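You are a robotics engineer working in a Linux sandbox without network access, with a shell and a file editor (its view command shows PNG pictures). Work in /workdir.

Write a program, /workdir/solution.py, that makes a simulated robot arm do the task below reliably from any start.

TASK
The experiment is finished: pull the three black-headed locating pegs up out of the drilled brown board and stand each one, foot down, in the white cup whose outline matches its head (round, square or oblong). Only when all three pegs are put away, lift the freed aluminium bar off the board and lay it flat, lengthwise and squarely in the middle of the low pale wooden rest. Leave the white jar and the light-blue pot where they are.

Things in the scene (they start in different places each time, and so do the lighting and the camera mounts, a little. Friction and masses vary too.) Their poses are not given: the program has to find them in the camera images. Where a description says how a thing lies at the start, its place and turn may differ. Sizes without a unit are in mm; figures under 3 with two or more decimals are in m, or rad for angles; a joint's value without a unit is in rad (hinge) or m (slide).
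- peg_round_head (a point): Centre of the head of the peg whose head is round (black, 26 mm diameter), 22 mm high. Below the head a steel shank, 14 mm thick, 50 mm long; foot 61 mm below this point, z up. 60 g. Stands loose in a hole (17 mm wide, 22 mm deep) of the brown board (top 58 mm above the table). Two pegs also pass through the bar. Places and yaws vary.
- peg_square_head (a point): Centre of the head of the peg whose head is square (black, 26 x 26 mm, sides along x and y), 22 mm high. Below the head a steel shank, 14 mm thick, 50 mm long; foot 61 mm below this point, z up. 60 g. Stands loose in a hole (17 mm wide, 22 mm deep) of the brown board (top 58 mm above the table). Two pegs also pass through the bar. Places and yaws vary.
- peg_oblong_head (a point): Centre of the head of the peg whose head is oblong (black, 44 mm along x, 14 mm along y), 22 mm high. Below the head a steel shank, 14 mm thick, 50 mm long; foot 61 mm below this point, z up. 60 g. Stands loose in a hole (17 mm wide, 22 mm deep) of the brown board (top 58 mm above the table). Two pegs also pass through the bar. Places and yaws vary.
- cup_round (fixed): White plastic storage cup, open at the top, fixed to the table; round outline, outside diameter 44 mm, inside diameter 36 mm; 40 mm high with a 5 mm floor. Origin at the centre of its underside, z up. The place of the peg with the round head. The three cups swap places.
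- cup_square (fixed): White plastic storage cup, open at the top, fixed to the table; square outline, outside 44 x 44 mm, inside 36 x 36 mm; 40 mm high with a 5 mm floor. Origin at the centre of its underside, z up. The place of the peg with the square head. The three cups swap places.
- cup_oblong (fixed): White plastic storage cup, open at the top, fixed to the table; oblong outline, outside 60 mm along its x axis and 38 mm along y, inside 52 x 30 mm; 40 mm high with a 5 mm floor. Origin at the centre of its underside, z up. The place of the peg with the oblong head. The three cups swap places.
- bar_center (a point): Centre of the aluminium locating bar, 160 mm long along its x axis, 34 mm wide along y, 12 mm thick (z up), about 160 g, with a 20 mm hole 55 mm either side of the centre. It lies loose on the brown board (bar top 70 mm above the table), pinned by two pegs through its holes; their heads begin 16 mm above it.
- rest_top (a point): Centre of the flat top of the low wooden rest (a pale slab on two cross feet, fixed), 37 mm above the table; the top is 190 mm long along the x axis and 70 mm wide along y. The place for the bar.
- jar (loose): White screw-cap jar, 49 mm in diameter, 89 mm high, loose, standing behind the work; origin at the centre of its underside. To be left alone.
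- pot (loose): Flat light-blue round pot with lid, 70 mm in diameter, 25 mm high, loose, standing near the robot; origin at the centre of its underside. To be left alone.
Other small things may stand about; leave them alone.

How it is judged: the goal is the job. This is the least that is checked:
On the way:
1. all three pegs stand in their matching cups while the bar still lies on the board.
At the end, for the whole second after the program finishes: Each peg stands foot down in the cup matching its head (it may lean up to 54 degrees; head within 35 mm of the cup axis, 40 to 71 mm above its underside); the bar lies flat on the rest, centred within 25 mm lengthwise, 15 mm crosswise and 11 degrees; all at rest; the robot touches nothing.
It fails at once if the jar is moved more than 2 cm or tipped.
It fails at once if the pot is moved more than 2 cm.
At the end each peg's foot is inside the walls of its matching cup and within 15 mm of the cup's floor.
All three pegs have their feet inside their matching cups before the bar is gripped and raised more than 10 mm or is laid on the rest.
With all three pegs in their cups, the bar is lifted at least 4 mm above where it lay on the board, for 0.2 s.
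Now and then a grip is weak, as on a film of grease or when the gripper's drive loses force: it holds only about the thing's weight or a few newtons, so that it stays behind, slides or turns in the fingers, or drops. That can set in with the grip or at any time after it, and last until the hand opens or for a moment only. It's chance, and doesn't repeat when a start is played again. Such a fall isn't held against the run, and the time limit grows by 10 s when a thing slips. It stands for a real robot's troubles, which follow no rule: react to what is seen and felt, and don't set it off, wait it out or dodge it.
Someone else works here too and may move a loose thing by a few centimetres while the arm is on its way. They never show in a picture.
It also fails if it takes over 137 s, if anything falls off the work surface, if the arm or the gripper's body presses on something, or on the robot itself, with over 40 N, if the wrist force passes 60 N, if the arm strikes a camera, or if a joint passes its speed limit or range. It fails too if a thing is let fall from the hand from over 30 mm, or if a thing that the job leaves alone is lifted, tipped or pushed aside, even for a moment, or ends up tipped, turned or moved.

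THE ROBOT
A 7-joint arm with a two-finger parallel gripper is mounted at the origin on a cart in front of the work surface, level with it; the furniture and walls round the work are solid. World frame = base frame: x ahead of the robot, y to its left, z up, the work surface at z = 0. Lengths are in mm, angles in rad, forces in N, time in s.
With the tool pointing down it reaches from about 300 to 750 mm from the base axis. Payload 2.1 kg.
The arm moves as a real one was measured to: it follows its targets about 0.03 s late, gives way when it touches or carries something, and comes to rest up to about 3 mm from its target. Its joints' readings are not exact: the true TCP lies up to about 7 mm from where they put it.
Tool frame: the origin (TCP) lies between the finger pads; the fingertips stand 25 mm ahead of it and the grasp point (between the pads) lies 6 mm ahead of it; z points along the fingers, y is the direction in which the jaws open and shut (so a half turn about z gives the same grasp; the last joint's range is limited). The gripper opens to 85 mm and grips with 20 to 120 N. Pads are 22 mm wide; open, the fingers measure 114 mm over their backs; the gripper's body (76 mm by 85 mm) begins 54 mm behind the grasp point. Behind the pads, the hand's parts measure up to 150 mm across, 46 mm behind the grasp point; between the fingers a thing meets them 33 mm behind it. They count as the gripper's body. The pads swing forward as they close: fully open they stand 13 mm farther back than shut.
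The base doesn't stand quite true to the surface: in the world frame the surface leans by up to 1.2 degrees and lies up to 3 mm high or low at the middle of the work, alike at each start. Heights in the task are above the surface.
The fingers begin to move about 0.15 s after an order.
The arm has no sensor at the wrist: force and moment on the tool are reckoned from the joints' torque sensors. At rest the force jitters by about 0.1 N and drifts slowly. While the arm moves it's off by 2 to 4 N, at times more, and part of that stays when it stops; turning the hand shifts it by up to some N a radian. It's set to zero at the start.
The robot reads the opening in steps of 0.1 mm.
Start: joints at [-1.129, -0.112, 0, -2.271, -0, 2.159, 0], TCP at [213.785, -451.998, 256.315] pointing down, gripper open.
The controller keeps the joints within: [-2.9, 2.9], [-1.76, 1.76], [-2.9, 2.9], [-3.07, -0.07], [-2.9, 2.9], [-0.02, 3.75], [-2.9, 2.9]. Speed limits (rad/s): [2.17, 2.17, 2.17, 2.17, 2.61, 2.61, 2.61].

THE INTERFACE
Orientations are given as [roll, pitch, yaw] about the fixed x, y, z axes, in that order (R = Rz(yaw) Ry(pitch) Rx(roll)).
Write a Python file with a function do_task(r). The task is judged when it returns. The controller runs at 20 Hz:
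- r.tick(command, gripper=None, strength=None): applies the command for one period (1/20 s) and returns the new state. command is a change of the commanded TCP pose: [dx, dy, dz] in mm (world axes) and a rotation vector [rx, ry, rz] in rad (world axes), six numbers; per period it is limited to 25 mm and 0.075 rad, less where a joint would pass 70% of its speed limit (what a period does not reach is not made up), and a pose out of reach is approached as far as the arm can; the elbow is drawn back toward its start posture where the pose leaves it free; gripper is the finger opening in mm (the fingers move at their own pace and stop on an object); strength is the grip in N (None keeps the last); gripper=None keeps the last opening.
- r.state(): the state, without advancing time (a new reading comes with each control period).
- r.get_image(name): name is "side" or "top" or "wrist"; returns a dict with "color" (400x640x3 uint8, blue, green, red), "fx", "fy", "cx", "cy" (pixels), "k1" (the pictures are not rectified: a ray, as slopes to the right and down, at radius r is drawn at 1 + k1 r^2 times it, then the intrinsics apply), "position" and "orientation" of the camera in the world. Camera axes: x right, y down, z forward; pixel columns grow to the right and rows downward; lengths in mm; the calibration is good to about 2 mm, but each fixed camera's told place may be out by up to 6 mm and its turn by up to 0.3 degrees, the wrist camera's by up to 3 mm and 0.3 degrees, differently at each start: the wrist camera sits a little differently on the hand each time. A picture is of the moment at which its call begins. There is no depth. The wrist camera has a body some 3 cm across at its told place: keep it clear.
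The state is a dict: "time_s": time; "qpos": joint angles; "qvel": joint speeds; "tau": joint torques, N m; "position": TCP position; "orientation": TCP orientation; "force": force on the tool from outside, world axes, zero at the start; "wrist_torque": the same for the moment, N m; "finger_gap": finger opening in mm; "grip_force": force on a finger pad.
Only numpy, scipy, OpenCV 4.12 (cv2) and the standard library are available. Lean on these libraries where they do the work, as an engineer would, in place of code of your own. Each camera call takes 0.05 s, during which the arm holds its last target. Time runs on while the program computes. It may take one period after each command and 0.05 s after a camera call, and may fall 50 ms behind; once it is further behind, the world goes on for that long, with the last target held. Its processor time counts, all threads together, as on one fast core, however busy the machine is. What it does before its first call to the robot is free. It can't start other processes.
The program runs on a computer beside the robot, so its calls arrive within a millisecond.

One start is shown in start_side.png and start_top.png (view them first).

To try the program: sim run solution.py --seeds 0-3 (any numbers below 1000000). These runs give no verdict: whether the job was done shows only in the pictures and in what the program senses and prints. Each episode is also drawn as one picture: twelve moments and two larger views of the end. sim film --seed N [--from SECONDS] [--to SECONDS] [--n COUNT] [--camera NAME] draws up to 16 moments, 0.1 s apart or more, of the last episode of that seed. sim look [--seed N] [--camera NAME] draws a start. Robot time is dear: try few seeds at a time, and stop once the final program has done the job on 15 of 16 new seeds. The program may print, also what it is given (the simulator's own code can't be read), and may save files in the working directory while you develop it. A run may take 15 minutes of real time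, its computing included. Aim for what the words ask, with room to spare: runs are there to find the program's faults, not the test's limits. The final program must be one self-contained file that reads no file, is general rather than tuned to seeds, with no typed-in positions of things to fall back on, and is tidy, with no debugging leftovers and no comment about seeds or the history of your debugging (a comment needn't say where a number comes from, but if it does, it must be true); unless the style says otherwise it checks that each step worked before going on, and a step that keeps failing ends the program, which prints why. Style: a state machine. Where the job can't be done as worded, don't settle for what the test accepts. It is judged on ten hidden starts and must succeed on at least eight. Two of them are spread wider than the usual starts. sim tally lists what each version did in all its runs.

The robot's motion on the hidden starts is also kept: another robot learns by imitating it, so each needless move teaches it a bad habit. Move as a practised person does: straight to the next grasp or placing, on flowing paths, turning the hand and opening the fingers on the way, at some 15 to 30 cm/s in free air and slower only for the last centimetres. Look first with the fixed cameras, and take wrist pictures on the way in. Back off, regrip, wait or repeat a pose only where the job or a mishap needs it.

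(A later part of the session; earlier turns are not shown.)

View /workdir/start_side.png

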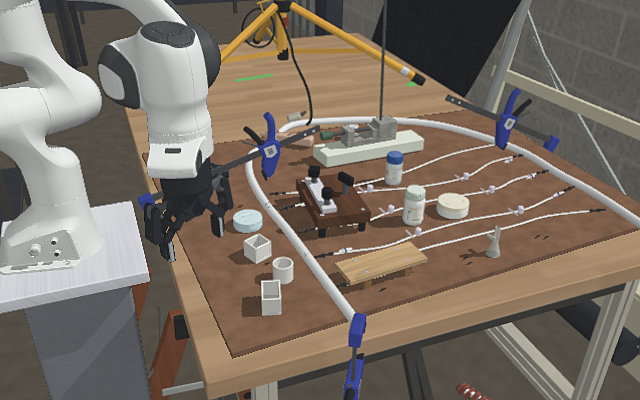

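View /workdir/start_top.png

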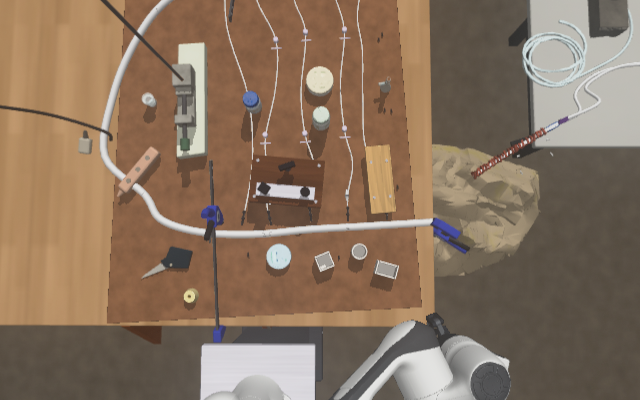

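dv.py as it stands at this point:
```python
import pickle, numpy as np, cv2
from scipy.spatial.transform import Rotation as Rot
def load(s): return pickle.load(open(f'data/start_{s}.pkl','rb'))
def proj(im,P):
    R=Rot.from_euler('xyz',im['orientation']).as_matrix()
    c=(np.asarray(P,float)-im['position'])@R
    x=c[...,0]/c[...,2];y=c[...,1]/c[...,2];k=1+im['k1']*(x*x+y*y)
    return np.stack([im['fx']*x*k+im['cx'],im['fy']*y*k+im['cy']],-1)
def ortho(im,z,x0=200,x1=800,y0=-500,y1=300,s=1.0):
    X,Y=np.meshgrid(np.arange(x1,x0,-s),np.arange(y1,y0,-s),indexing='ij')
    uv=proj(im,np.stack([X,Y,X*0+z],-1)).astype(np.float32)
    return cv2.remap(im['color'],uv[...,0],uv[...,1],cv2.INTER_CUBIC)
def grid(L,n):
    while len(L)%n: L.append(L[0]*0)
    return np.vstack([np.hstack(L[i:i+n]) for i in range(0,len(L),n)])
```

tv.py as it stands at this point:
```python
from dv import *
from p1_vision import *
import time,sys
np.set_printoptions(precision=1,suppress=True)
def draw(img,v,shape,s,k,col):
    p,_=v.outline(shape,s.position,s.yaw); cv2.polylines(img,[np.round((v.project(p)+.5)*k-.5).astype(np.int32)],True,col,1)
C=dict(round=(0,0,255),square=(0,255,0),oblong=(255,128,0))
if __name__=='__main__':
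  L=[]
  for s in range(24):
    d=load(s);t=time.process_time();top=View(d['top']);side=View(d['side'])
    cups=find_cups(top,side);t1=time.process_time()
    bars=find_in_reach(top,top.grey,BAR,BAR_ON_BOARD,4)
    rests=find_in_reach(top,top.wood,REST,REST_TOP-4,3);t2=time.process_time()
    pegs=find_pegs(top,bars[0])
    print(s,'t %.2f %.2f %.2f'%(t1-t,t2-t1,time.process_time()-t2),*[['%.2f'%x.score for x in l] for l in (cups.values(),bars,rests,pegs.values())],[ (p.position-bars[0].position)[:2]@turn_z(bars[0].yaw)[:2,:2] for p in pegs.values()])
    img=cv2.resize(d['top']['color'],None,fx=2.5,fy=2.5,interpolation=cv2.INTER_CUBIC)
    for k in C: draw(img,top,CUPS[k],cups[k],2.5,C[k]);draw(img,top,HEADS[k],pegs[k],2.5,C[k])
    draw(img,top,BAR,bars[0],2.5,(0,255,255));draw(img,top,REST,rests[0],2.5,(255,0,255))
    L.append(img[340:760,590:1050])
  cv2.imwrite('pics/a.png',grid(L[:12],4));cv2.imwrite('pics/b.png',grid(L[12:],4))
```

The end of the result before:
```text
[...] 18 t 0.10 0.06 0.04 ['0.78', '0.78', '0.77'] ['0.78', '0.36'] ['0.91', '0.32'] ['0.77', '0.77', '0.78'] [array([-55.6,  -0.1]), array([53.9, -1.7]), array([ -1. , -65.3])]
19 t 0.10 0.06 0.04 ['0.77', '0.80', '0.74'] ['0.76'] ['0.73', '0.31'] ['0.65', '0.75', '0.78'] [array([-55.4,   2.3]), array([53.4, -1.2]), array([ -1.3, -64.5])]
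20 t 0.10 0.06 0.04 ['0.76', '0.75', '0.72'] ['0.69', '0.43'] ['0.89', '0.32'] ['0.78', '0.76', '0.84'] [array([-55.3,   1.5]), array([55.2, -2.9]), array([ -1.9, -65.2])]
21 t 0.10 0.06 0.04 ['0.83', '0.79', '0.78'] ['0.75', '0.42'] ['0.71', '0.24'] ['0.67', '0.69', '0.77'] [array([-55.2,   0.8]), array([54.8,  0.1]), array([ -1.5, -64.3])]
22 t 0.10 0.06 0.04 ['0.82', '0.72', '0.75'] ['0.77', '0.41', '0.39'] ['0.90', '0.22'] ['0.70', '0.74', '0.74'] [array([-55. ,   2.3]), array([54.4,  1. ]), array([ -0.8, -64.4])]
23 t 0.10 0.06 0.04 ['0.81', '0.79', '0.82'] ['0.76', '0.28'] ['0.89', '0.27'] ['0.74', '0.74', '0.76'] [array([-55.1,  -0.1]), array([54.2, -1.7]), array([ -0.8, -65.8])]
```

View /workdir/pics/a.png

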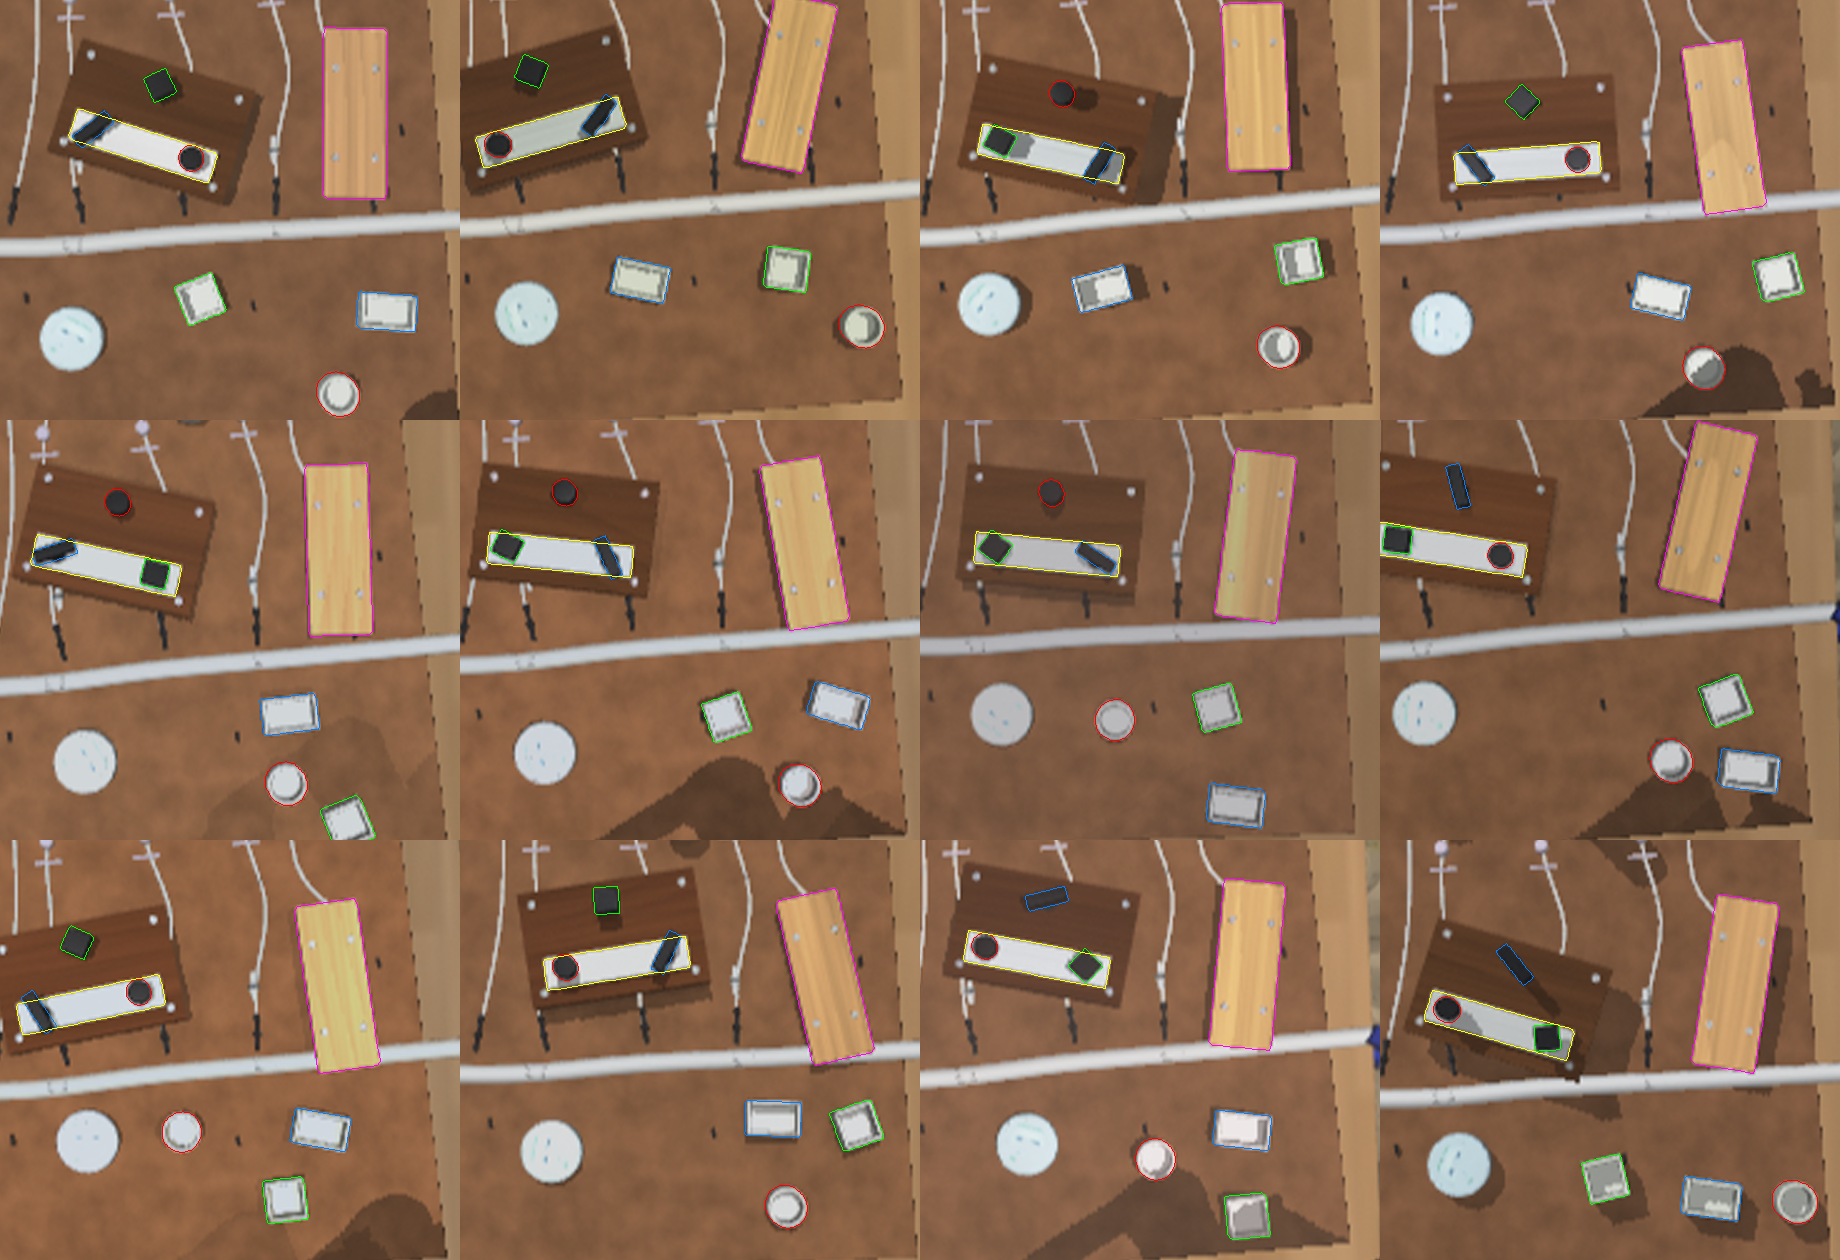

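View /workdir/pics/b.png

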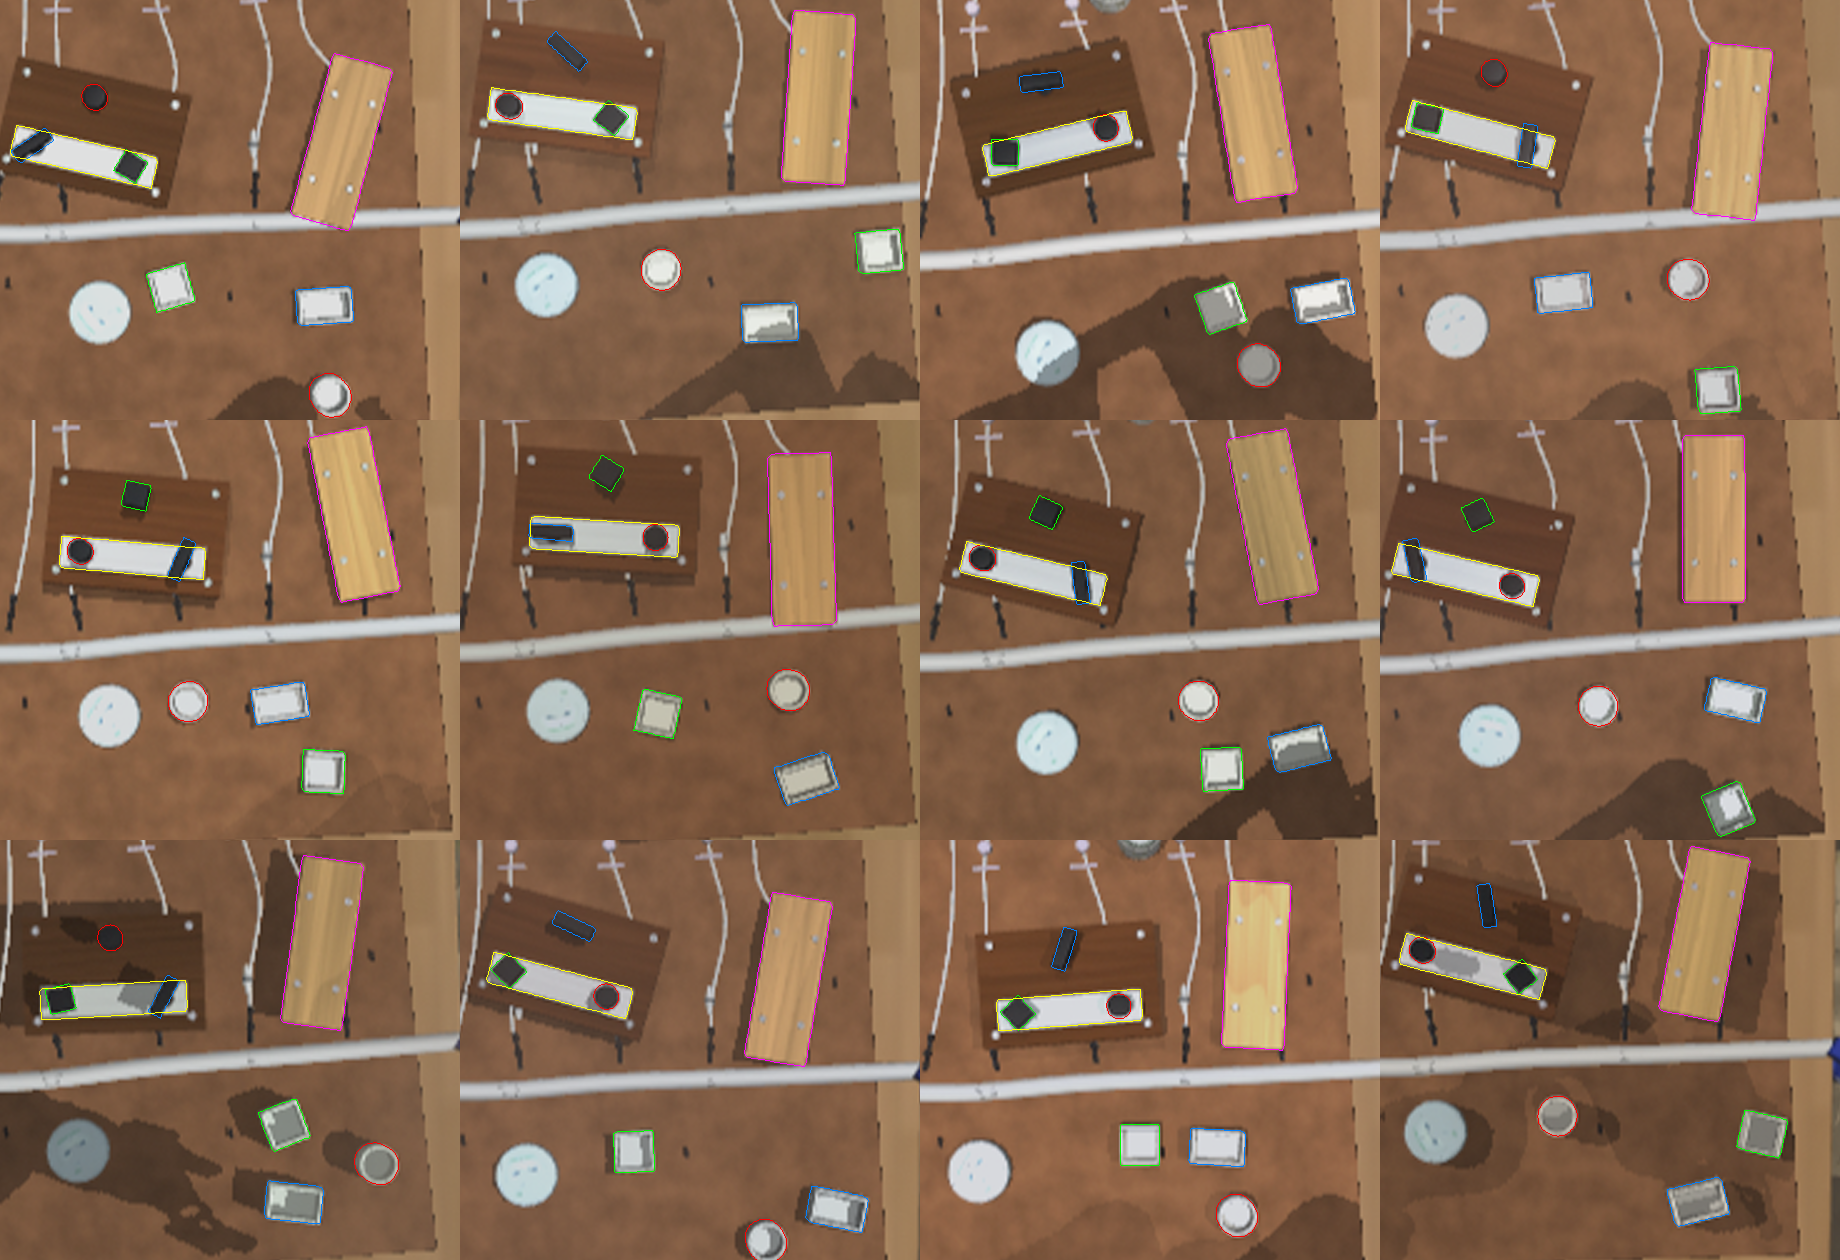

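```bash
cd /workdir; cat > p2_arm.py <<'E'


# ---------------------------------------------------------------- motion

PERIOD = 0.05
SPEED, TURN_SPEED = 195.0, 0.8      # mean speeds of a stroke; the peaks are 1.57 times these


def tool_rotation(pose):
    return Rotation.from_euler("xyz", (np.pi, pose[4], pose[3]))


def make_pose(position, yaw, pitch=0.0):
    return np.array([*position, yaw, pitch], float)


def stroke_time(change):
    length, turn = np.linalg.norm(change[:3]), np.linalg.norm(change[3:])
    return max(length / SPEED, np.sqrt(length / 220), turn / TURN_SPEED, 0.2)


class Arm:
    """Moves the tool, posed as (x, y, z, yaw, pitch), by a sum of smooth overlapping strokes."""

    def __init__(self, robot):
        self.robot = robot
        self.state = robot.state()
        self.pose = make_pose(self.state["position"], self.state["orientation"][2])
        self.goal = self.pose.copy()
        self.sent = self.pose.copy()
        self.trim = np.zeros(5)
        self.strokes = []
        self.clock = 0.0
        self.opening, self.strength = 85.0, 50.0

    def add(self, change, duration, delay=0.0):
        self.strokes.append((self.clock + delay, duration, np.array(change, float)))
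        self.goal = self.goal + change

    def halt(self):
        self.strokes, self.goal = [], self.pose.copy()

    def time_left(self):
        return max((start + duration - self.clock for start, duration, _ in self.strokes), default=0.0)

    def step(self):
        self.clock += PERIOD
        self.strokes = [s for s in self.strokes if s[0] + s[1] > self.clock]
        self.pose = self.goal.copy()
        for start, duration, change in self.strokes:
            self.pose -= change * (1 + np.cos(np.pi * max(self.clock - start, 0) / duration)) / 2
        target = self.pose + self.trim
        turn = (tool_rotation(target) * tool_rotation(self.sent).inv()).as_rotvec()
        self.state = self.robot.tick([*(target - self.sent)[:3], *turn], self.opening, self.strength)
        self.sent = target
E
cat > rec.py <<'E'

# ---- development recorder (not part of the solution)
import pickle as _pk, hashlib as _hl
np.set_printoptions(precision=2,suppress=True,linewidth=170)
class _Rec:
    def __init__(s,r): s.r=r; s.T=[]; s.I=[]
    def state(s): return s.r.state()
    def tick(s,c,gripper=None,strength=None):
        st=s.r.tick(c,gripper,strength); s.T.append((np.array(c),gripper,st)); return st
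    def get_image(s,n):
        st=s.r.state(); im=s.r.get_image(n); s.I.append((n,st,im)); return im
_do=do_task
def do_task(r):
    R=_Rec(r)
    try: _do(R)
    finally:
        h=_hl.md5(R.I[0][2]['position'].tobytes()).hexdigest()[:6]
        print('H',h,'end',r.state()['time_s'])
        R.get_image('side');R.get_image('top')
        _pk.dump((R.T,R.I),open(f'data/r_{h}.pkl','wb'))
E
cat > go.sh <<'E'
#!/bin/bash
# go.sh program seeds
sim run $1 --seeds $2 > last.log; cat last.log | cut -c1-260
awk '/^seed/{s=$2; sub(":","",s)} /^    H /{print s,$2}' last.log | while read s h; do mv data/r_$h.pkl data/run_$s.pkl; done
E
chmod +x go.sh
cat > ex.py <<'E'

def do_task(r):
    top=View(r.get_image('top'));side=View(r.get_image('side'))
    cups=find_cups(top,side);bar=find_in_reach(top,top.grey,BAR,BAR_ON_BOARD,4)[0];pegs=find_pegs(top,bar)
    a=Arm(r)
    def go(p,T=None,stop=None):
        d=p-a.goal;a.add(d,T or stroke_time(d))
        while a.strokes:
            a.step()
            if stop and stop(): a.halt()
        for _ in range(4):a.step()
        print(' at',a.pose,'err',a.state['position']-a.pose[:3],(Rotation.from_euler('xyz',a.state['orientation'])*tool_rotation(a.pose).inv()).as_rotvec()*57.3,'F',a.state['force'])
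    for k,p in pegs.items():
        yaw=-.3+wrap(p.yaw+.3,HEADS[k].period); a.opening=55
        print(k,p)
        for h in (110,55):
            go(make_pose(p.position+UP*h,yaw))
            v=View(r.get_image('wrist'));p=v.find(v.black,HEADS[k],p.position,20,step=1)[0];print(p)
        yaw+=wrap(p.yaw-yaw,HEADS[k].period)
        go(make_pose(p.position+UP*9,yaw))
        r.get_image('wrist')
        a.opening=0
        for _ in range(16):a.step()
        print(a.state['finger_gap'],a.state['force'])
        go(make_pose(p.position+UP*95,yaw),1.0)
        c=cups[k];print(c)
        go(make_pose(at_height(c.position,140),yaw))
        v=View(r.get_image('wrist'));c=v.find(v.white,CUPS[k],c.position,20)[0];print(c)
        go(make_pose(at_height(c.position,90),yaw));r.get_image('wrist');f=a.state['force'][2]
        go(make_pose(at_height(c.position,60),yaw),1.2,lambda:a.state['force'][2]>f+5)
        a.opening=55
        for _ in range(10):a.step()
        go(make_pose(at_height(c.position,150),yaw));r.get_image('wrist')
E
cat p1_vision.py p2_arm.py ex.py rec.py > dev.py; ./go.sh dev.py 0
cat > sheet.py <<'E'
from dv import *
import sys
T,I=pickle.load(open(f'data/run_{sys.argv[1]}.pkl','rb'))
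L=[]
a,b=(float(sys.argv[2]),float(sys.argv[3])) if len(sys.argv)>2 else (0,999)
for n,st,im in I:
    if (n=='wrist' or len(sys.argv)>2) and a<=st['time_s']<=b:
        c=im['color'].copy();cv2.putText(c,'%.2f'%st['time_s'],(5,20),0,.6,(0,255,255),2);L.append(c)
g=grid(L,3 if len(L)<13 else 4);cv2.imwrite('pics/a.png',g if len(L)<13 else cv2.resize(g,None,fx=.78,fy=.78,interpolation=cv2.INTER_AREA))
E
python3 sheet.py 0
```

View /workdir/pics/a.png

```text
seed 0: ran (33.97 s, 0.17 s of it while the program computed)
  peaks (forces smoothed over 0.04 s; joint_speed as a share of its limit): {'wrist_N': 11.68, 'joint_speed': 0.49}
  printed:
    round Sighting(position=array([ 558.65, -154.88,   97.  ]), yaw=np.float64(0.0), score=np.float64(0.7266115806721809))
     at [ 558.65 -154.88  207.     -0.3     0.  ] err [-0.12 -1.16 -0.55] [-0.04 -0.05 -0.01] F [-5.08 -0.95 -1.58]
    Sighting(position=array([ 557.89, -158.26,   97.  ]), yaw=np.float64(0.0), score=np.float64(0.7018781239987228))
     at [ 557.89 -158.26  152.     -0.3     0.  ] err [ 0.55 -0.91  0.76] [-0.1  -0.04  0.1 ] F [-6.11 -0.22 -0.88]
    Sighting(position=array([ 558.32, -157.25,   97.  ]), yaw=np.float64(0.0), score=np.float64(0.8026227504899671))
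     at [ 558.32 -157.25  106.     -0.3     0.  ] err [ 0.67 -1.    1.23] [-0.06 -0.06  0.18] F [-4.72 -0.01 -1.65]
    24.486 [-4.96 -0.21  0.02]
     at [ 558.32 -157.25  192.     -0.3     0.  ] err [-0.04 -1.06 -0.03] [-0.15  0.   -0.01] F [-4.31  0.07 -2.85]
    Sighting(position=array([ 302.17, -317.58,   20.  ]), yaw=np.float64(0.0), score=np.float64(0.8034682247801787))
     at [ 302.17 -317.58  140.     -0.3     0.  ] err [ 0.72  0.09 -0.28] [0.15 0.15 0.15] F [-3.92 -0.02 -0.85]
    Sighting(position=array([ 302.87, -321.78,   20.  ]), yaw=np.float64(0.0), score=np.float64(0.6159847322482288))
     at [ 302.87 -321.78   90.     -0.3     0.  ] err [ 0.33 -0.62  0.73] [-0.12  0.05 -0.  ] F [-5.56 -0.86 -1.04]
     at [ 302.87 -321.78   73.04   -0.3     0.  ] err [ 0.68 -0.69  2.23] [-0.09  0.07  0.01] F [-5.41 -1.85  5.27]
     at [ 302.87 -321.78  150.     -0.3     0.  ] err [-0.17  0.63 -0.06] [0.24 0.03 0.12] F [-5.43 -0.58 -2.28]
    oblong Sighting(position=array([589.07, -50.7 ,  97.  ]), yaw=np.float64(2.259100555677487), score=np.float64(0.747056468103699))
     at [589.07 -50.7  207.    -0.88   0.  ] err [ 0.17 -1.27 -0.25] [ 0.01 -0.1   0.02] F [-3.42 -0.02 -0.19]
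    Sighting(position=array([590.06, -54.46,  97.  ]), yaw=np.float64(2.234782154011735), score=np.float64(0.7246964581424566))
     at [590.06 -54.46 152.    -0.88   0.  ] err [ 0.82 -0.79  0.89] [-0.1  -0.11  0.03] F [-3.18  1.53 -0.46]
    Sighting(position=array([590.52, -53.61,  97.  ]), yaw=np.float64(2.2372624314503664), score=np.float64(0.8112567756249611))
     at [590.52 -53.61 106.    -0.9    0.  ] err [ 0.88 -1.    1.31] [-0.01 -0.12  0.18] F [-1.84  0.64 -1.16]
    13.25 [-1.98  0.21  0.38]
     at [590.52 -53.61 192.    -0.9    0.  ] err [ 0.26 -1.11  0.08] [-0.13 -0.09 -0.02] F [-1.42  0.47 -2.51]
    Sighting(position=array([ 393.19, -372.02,   20.  ]), yaw=np.float64(1.5021316399823865), score=np.float64(0.8085223519265606))
     at [ 393.19 -372.02  140.     -0.9     0.  ] err [-0.08  0.72 -0.03] [0.06 0.14 0.17] F [-0.81  0.3  -1.76]
    Sighting(position=array([ 392.62, -376.22,   20.  ]), yaw=np.float64(1.5143243241618571), score=np.float64(0.5764528377491991))
     at [ 392.62 -376.22   90.     -0.9     0.  ] err [ 0.65 -0.48  0.85] [-0.09 -0.03 -0.  ] F [-1.91  1.17 -0.03]
     at [ 392.62 -376.22   71.12   -0.9     0.  ] err [ 0.69 -0.47  4.3 ] [ 0.08 -0.1   0.11] F [-2.1   2.45 10.63]
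     at [ 392.62 -376.22  150.     -0.9     0.  ] err [-0.21  0.47 -0.26] [0.22 0.03 0.11] F [-2.41  1.2  -0.7 ]
    square Sighting(position=array([ 636.17, -121.37,   97.  ]), yaw=np.float64(0.4480154666360168), score=np.float64(0.8139347765831718))
     at [ 636.17 -121.37  207.      0.45    0.  ] err [-0.33 -1.69 -0.57] [-0.15  0.02 -0.02] F [-6.   -4.74 -1.6 ]
    Sighting(position=array([ 635.57, -122.56,   97.  ]), yaw=np.float64(0.4423038593528808), score=np.float64(0.6959586509638375))
     at [ 635.57 -122.56  152.      0.45    0.  ] err [ 0.46 -0.96  0.8 ] [-0.12 -0.02 -0.  ] F [-7.57 -3.87 -1.74]
    Sighting(position=array([ 635.95, -121.28,   97.  ]), yaw=np.float64(0.4365936423882908), score=np.float64(0.7396062718490195))
     at [ 635.95 -121.28  106.      0.44    0.  ] err [ 0.55 -1.06  1.31] [-0.08 -0.03  0.03] F [-7.16 -4.04  0.31]
    25.228 [-7.31 -4.65  1.79]
     at [ 635.95 -121.28  192.      0.44    0.  ] err [-0.11 -1.16 -0.14] [-0.14  0.02 -0.01] F [-7.92 -3.62 -2.03]
    Sighting(position=array([ 406.99, -164.63,   20.  ]), yaw=np.float64(0.3804699027797594), score=np.float64(0.7782008595040308))
     at [ 406.99 -164.63  140.      0.44    0.  ] err [-0.72 -0.17  0.01] [ 0.07  0.12 -0.01] F [-6.69 -4.87 -1.22]
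    Sighting(position=array([ 406.67, -166.55,   20.  ]), yaw=np.float64(0.39278157747296305), score=np.float64(0.6209359283994664))
     at [ 406.67 -166.55   90.      0.44    0.  ] err [ 0.54 -0.94  0.75] [-0.17  0.02  0.03] F [-7.12 -3.41 -0.68]
     at [ 406.67 -166.55   69.26    0.44    0.  ] err [ 0.55 -0.84  5.11] [-0.14  0.03  0.02] F [-9.24 -3.03 12.95]
     at [ 406.67 -166.55  150.      0.44    0.  ] err [-0.53  0.21  0.05] [ 0.15  0.12 -0.01] F [-7.34 -3.69 -0.34]
    H e8760e end 32.5667
seed 0 drawn, picture: /workdir/pics/film_25_0.png
1 run
```

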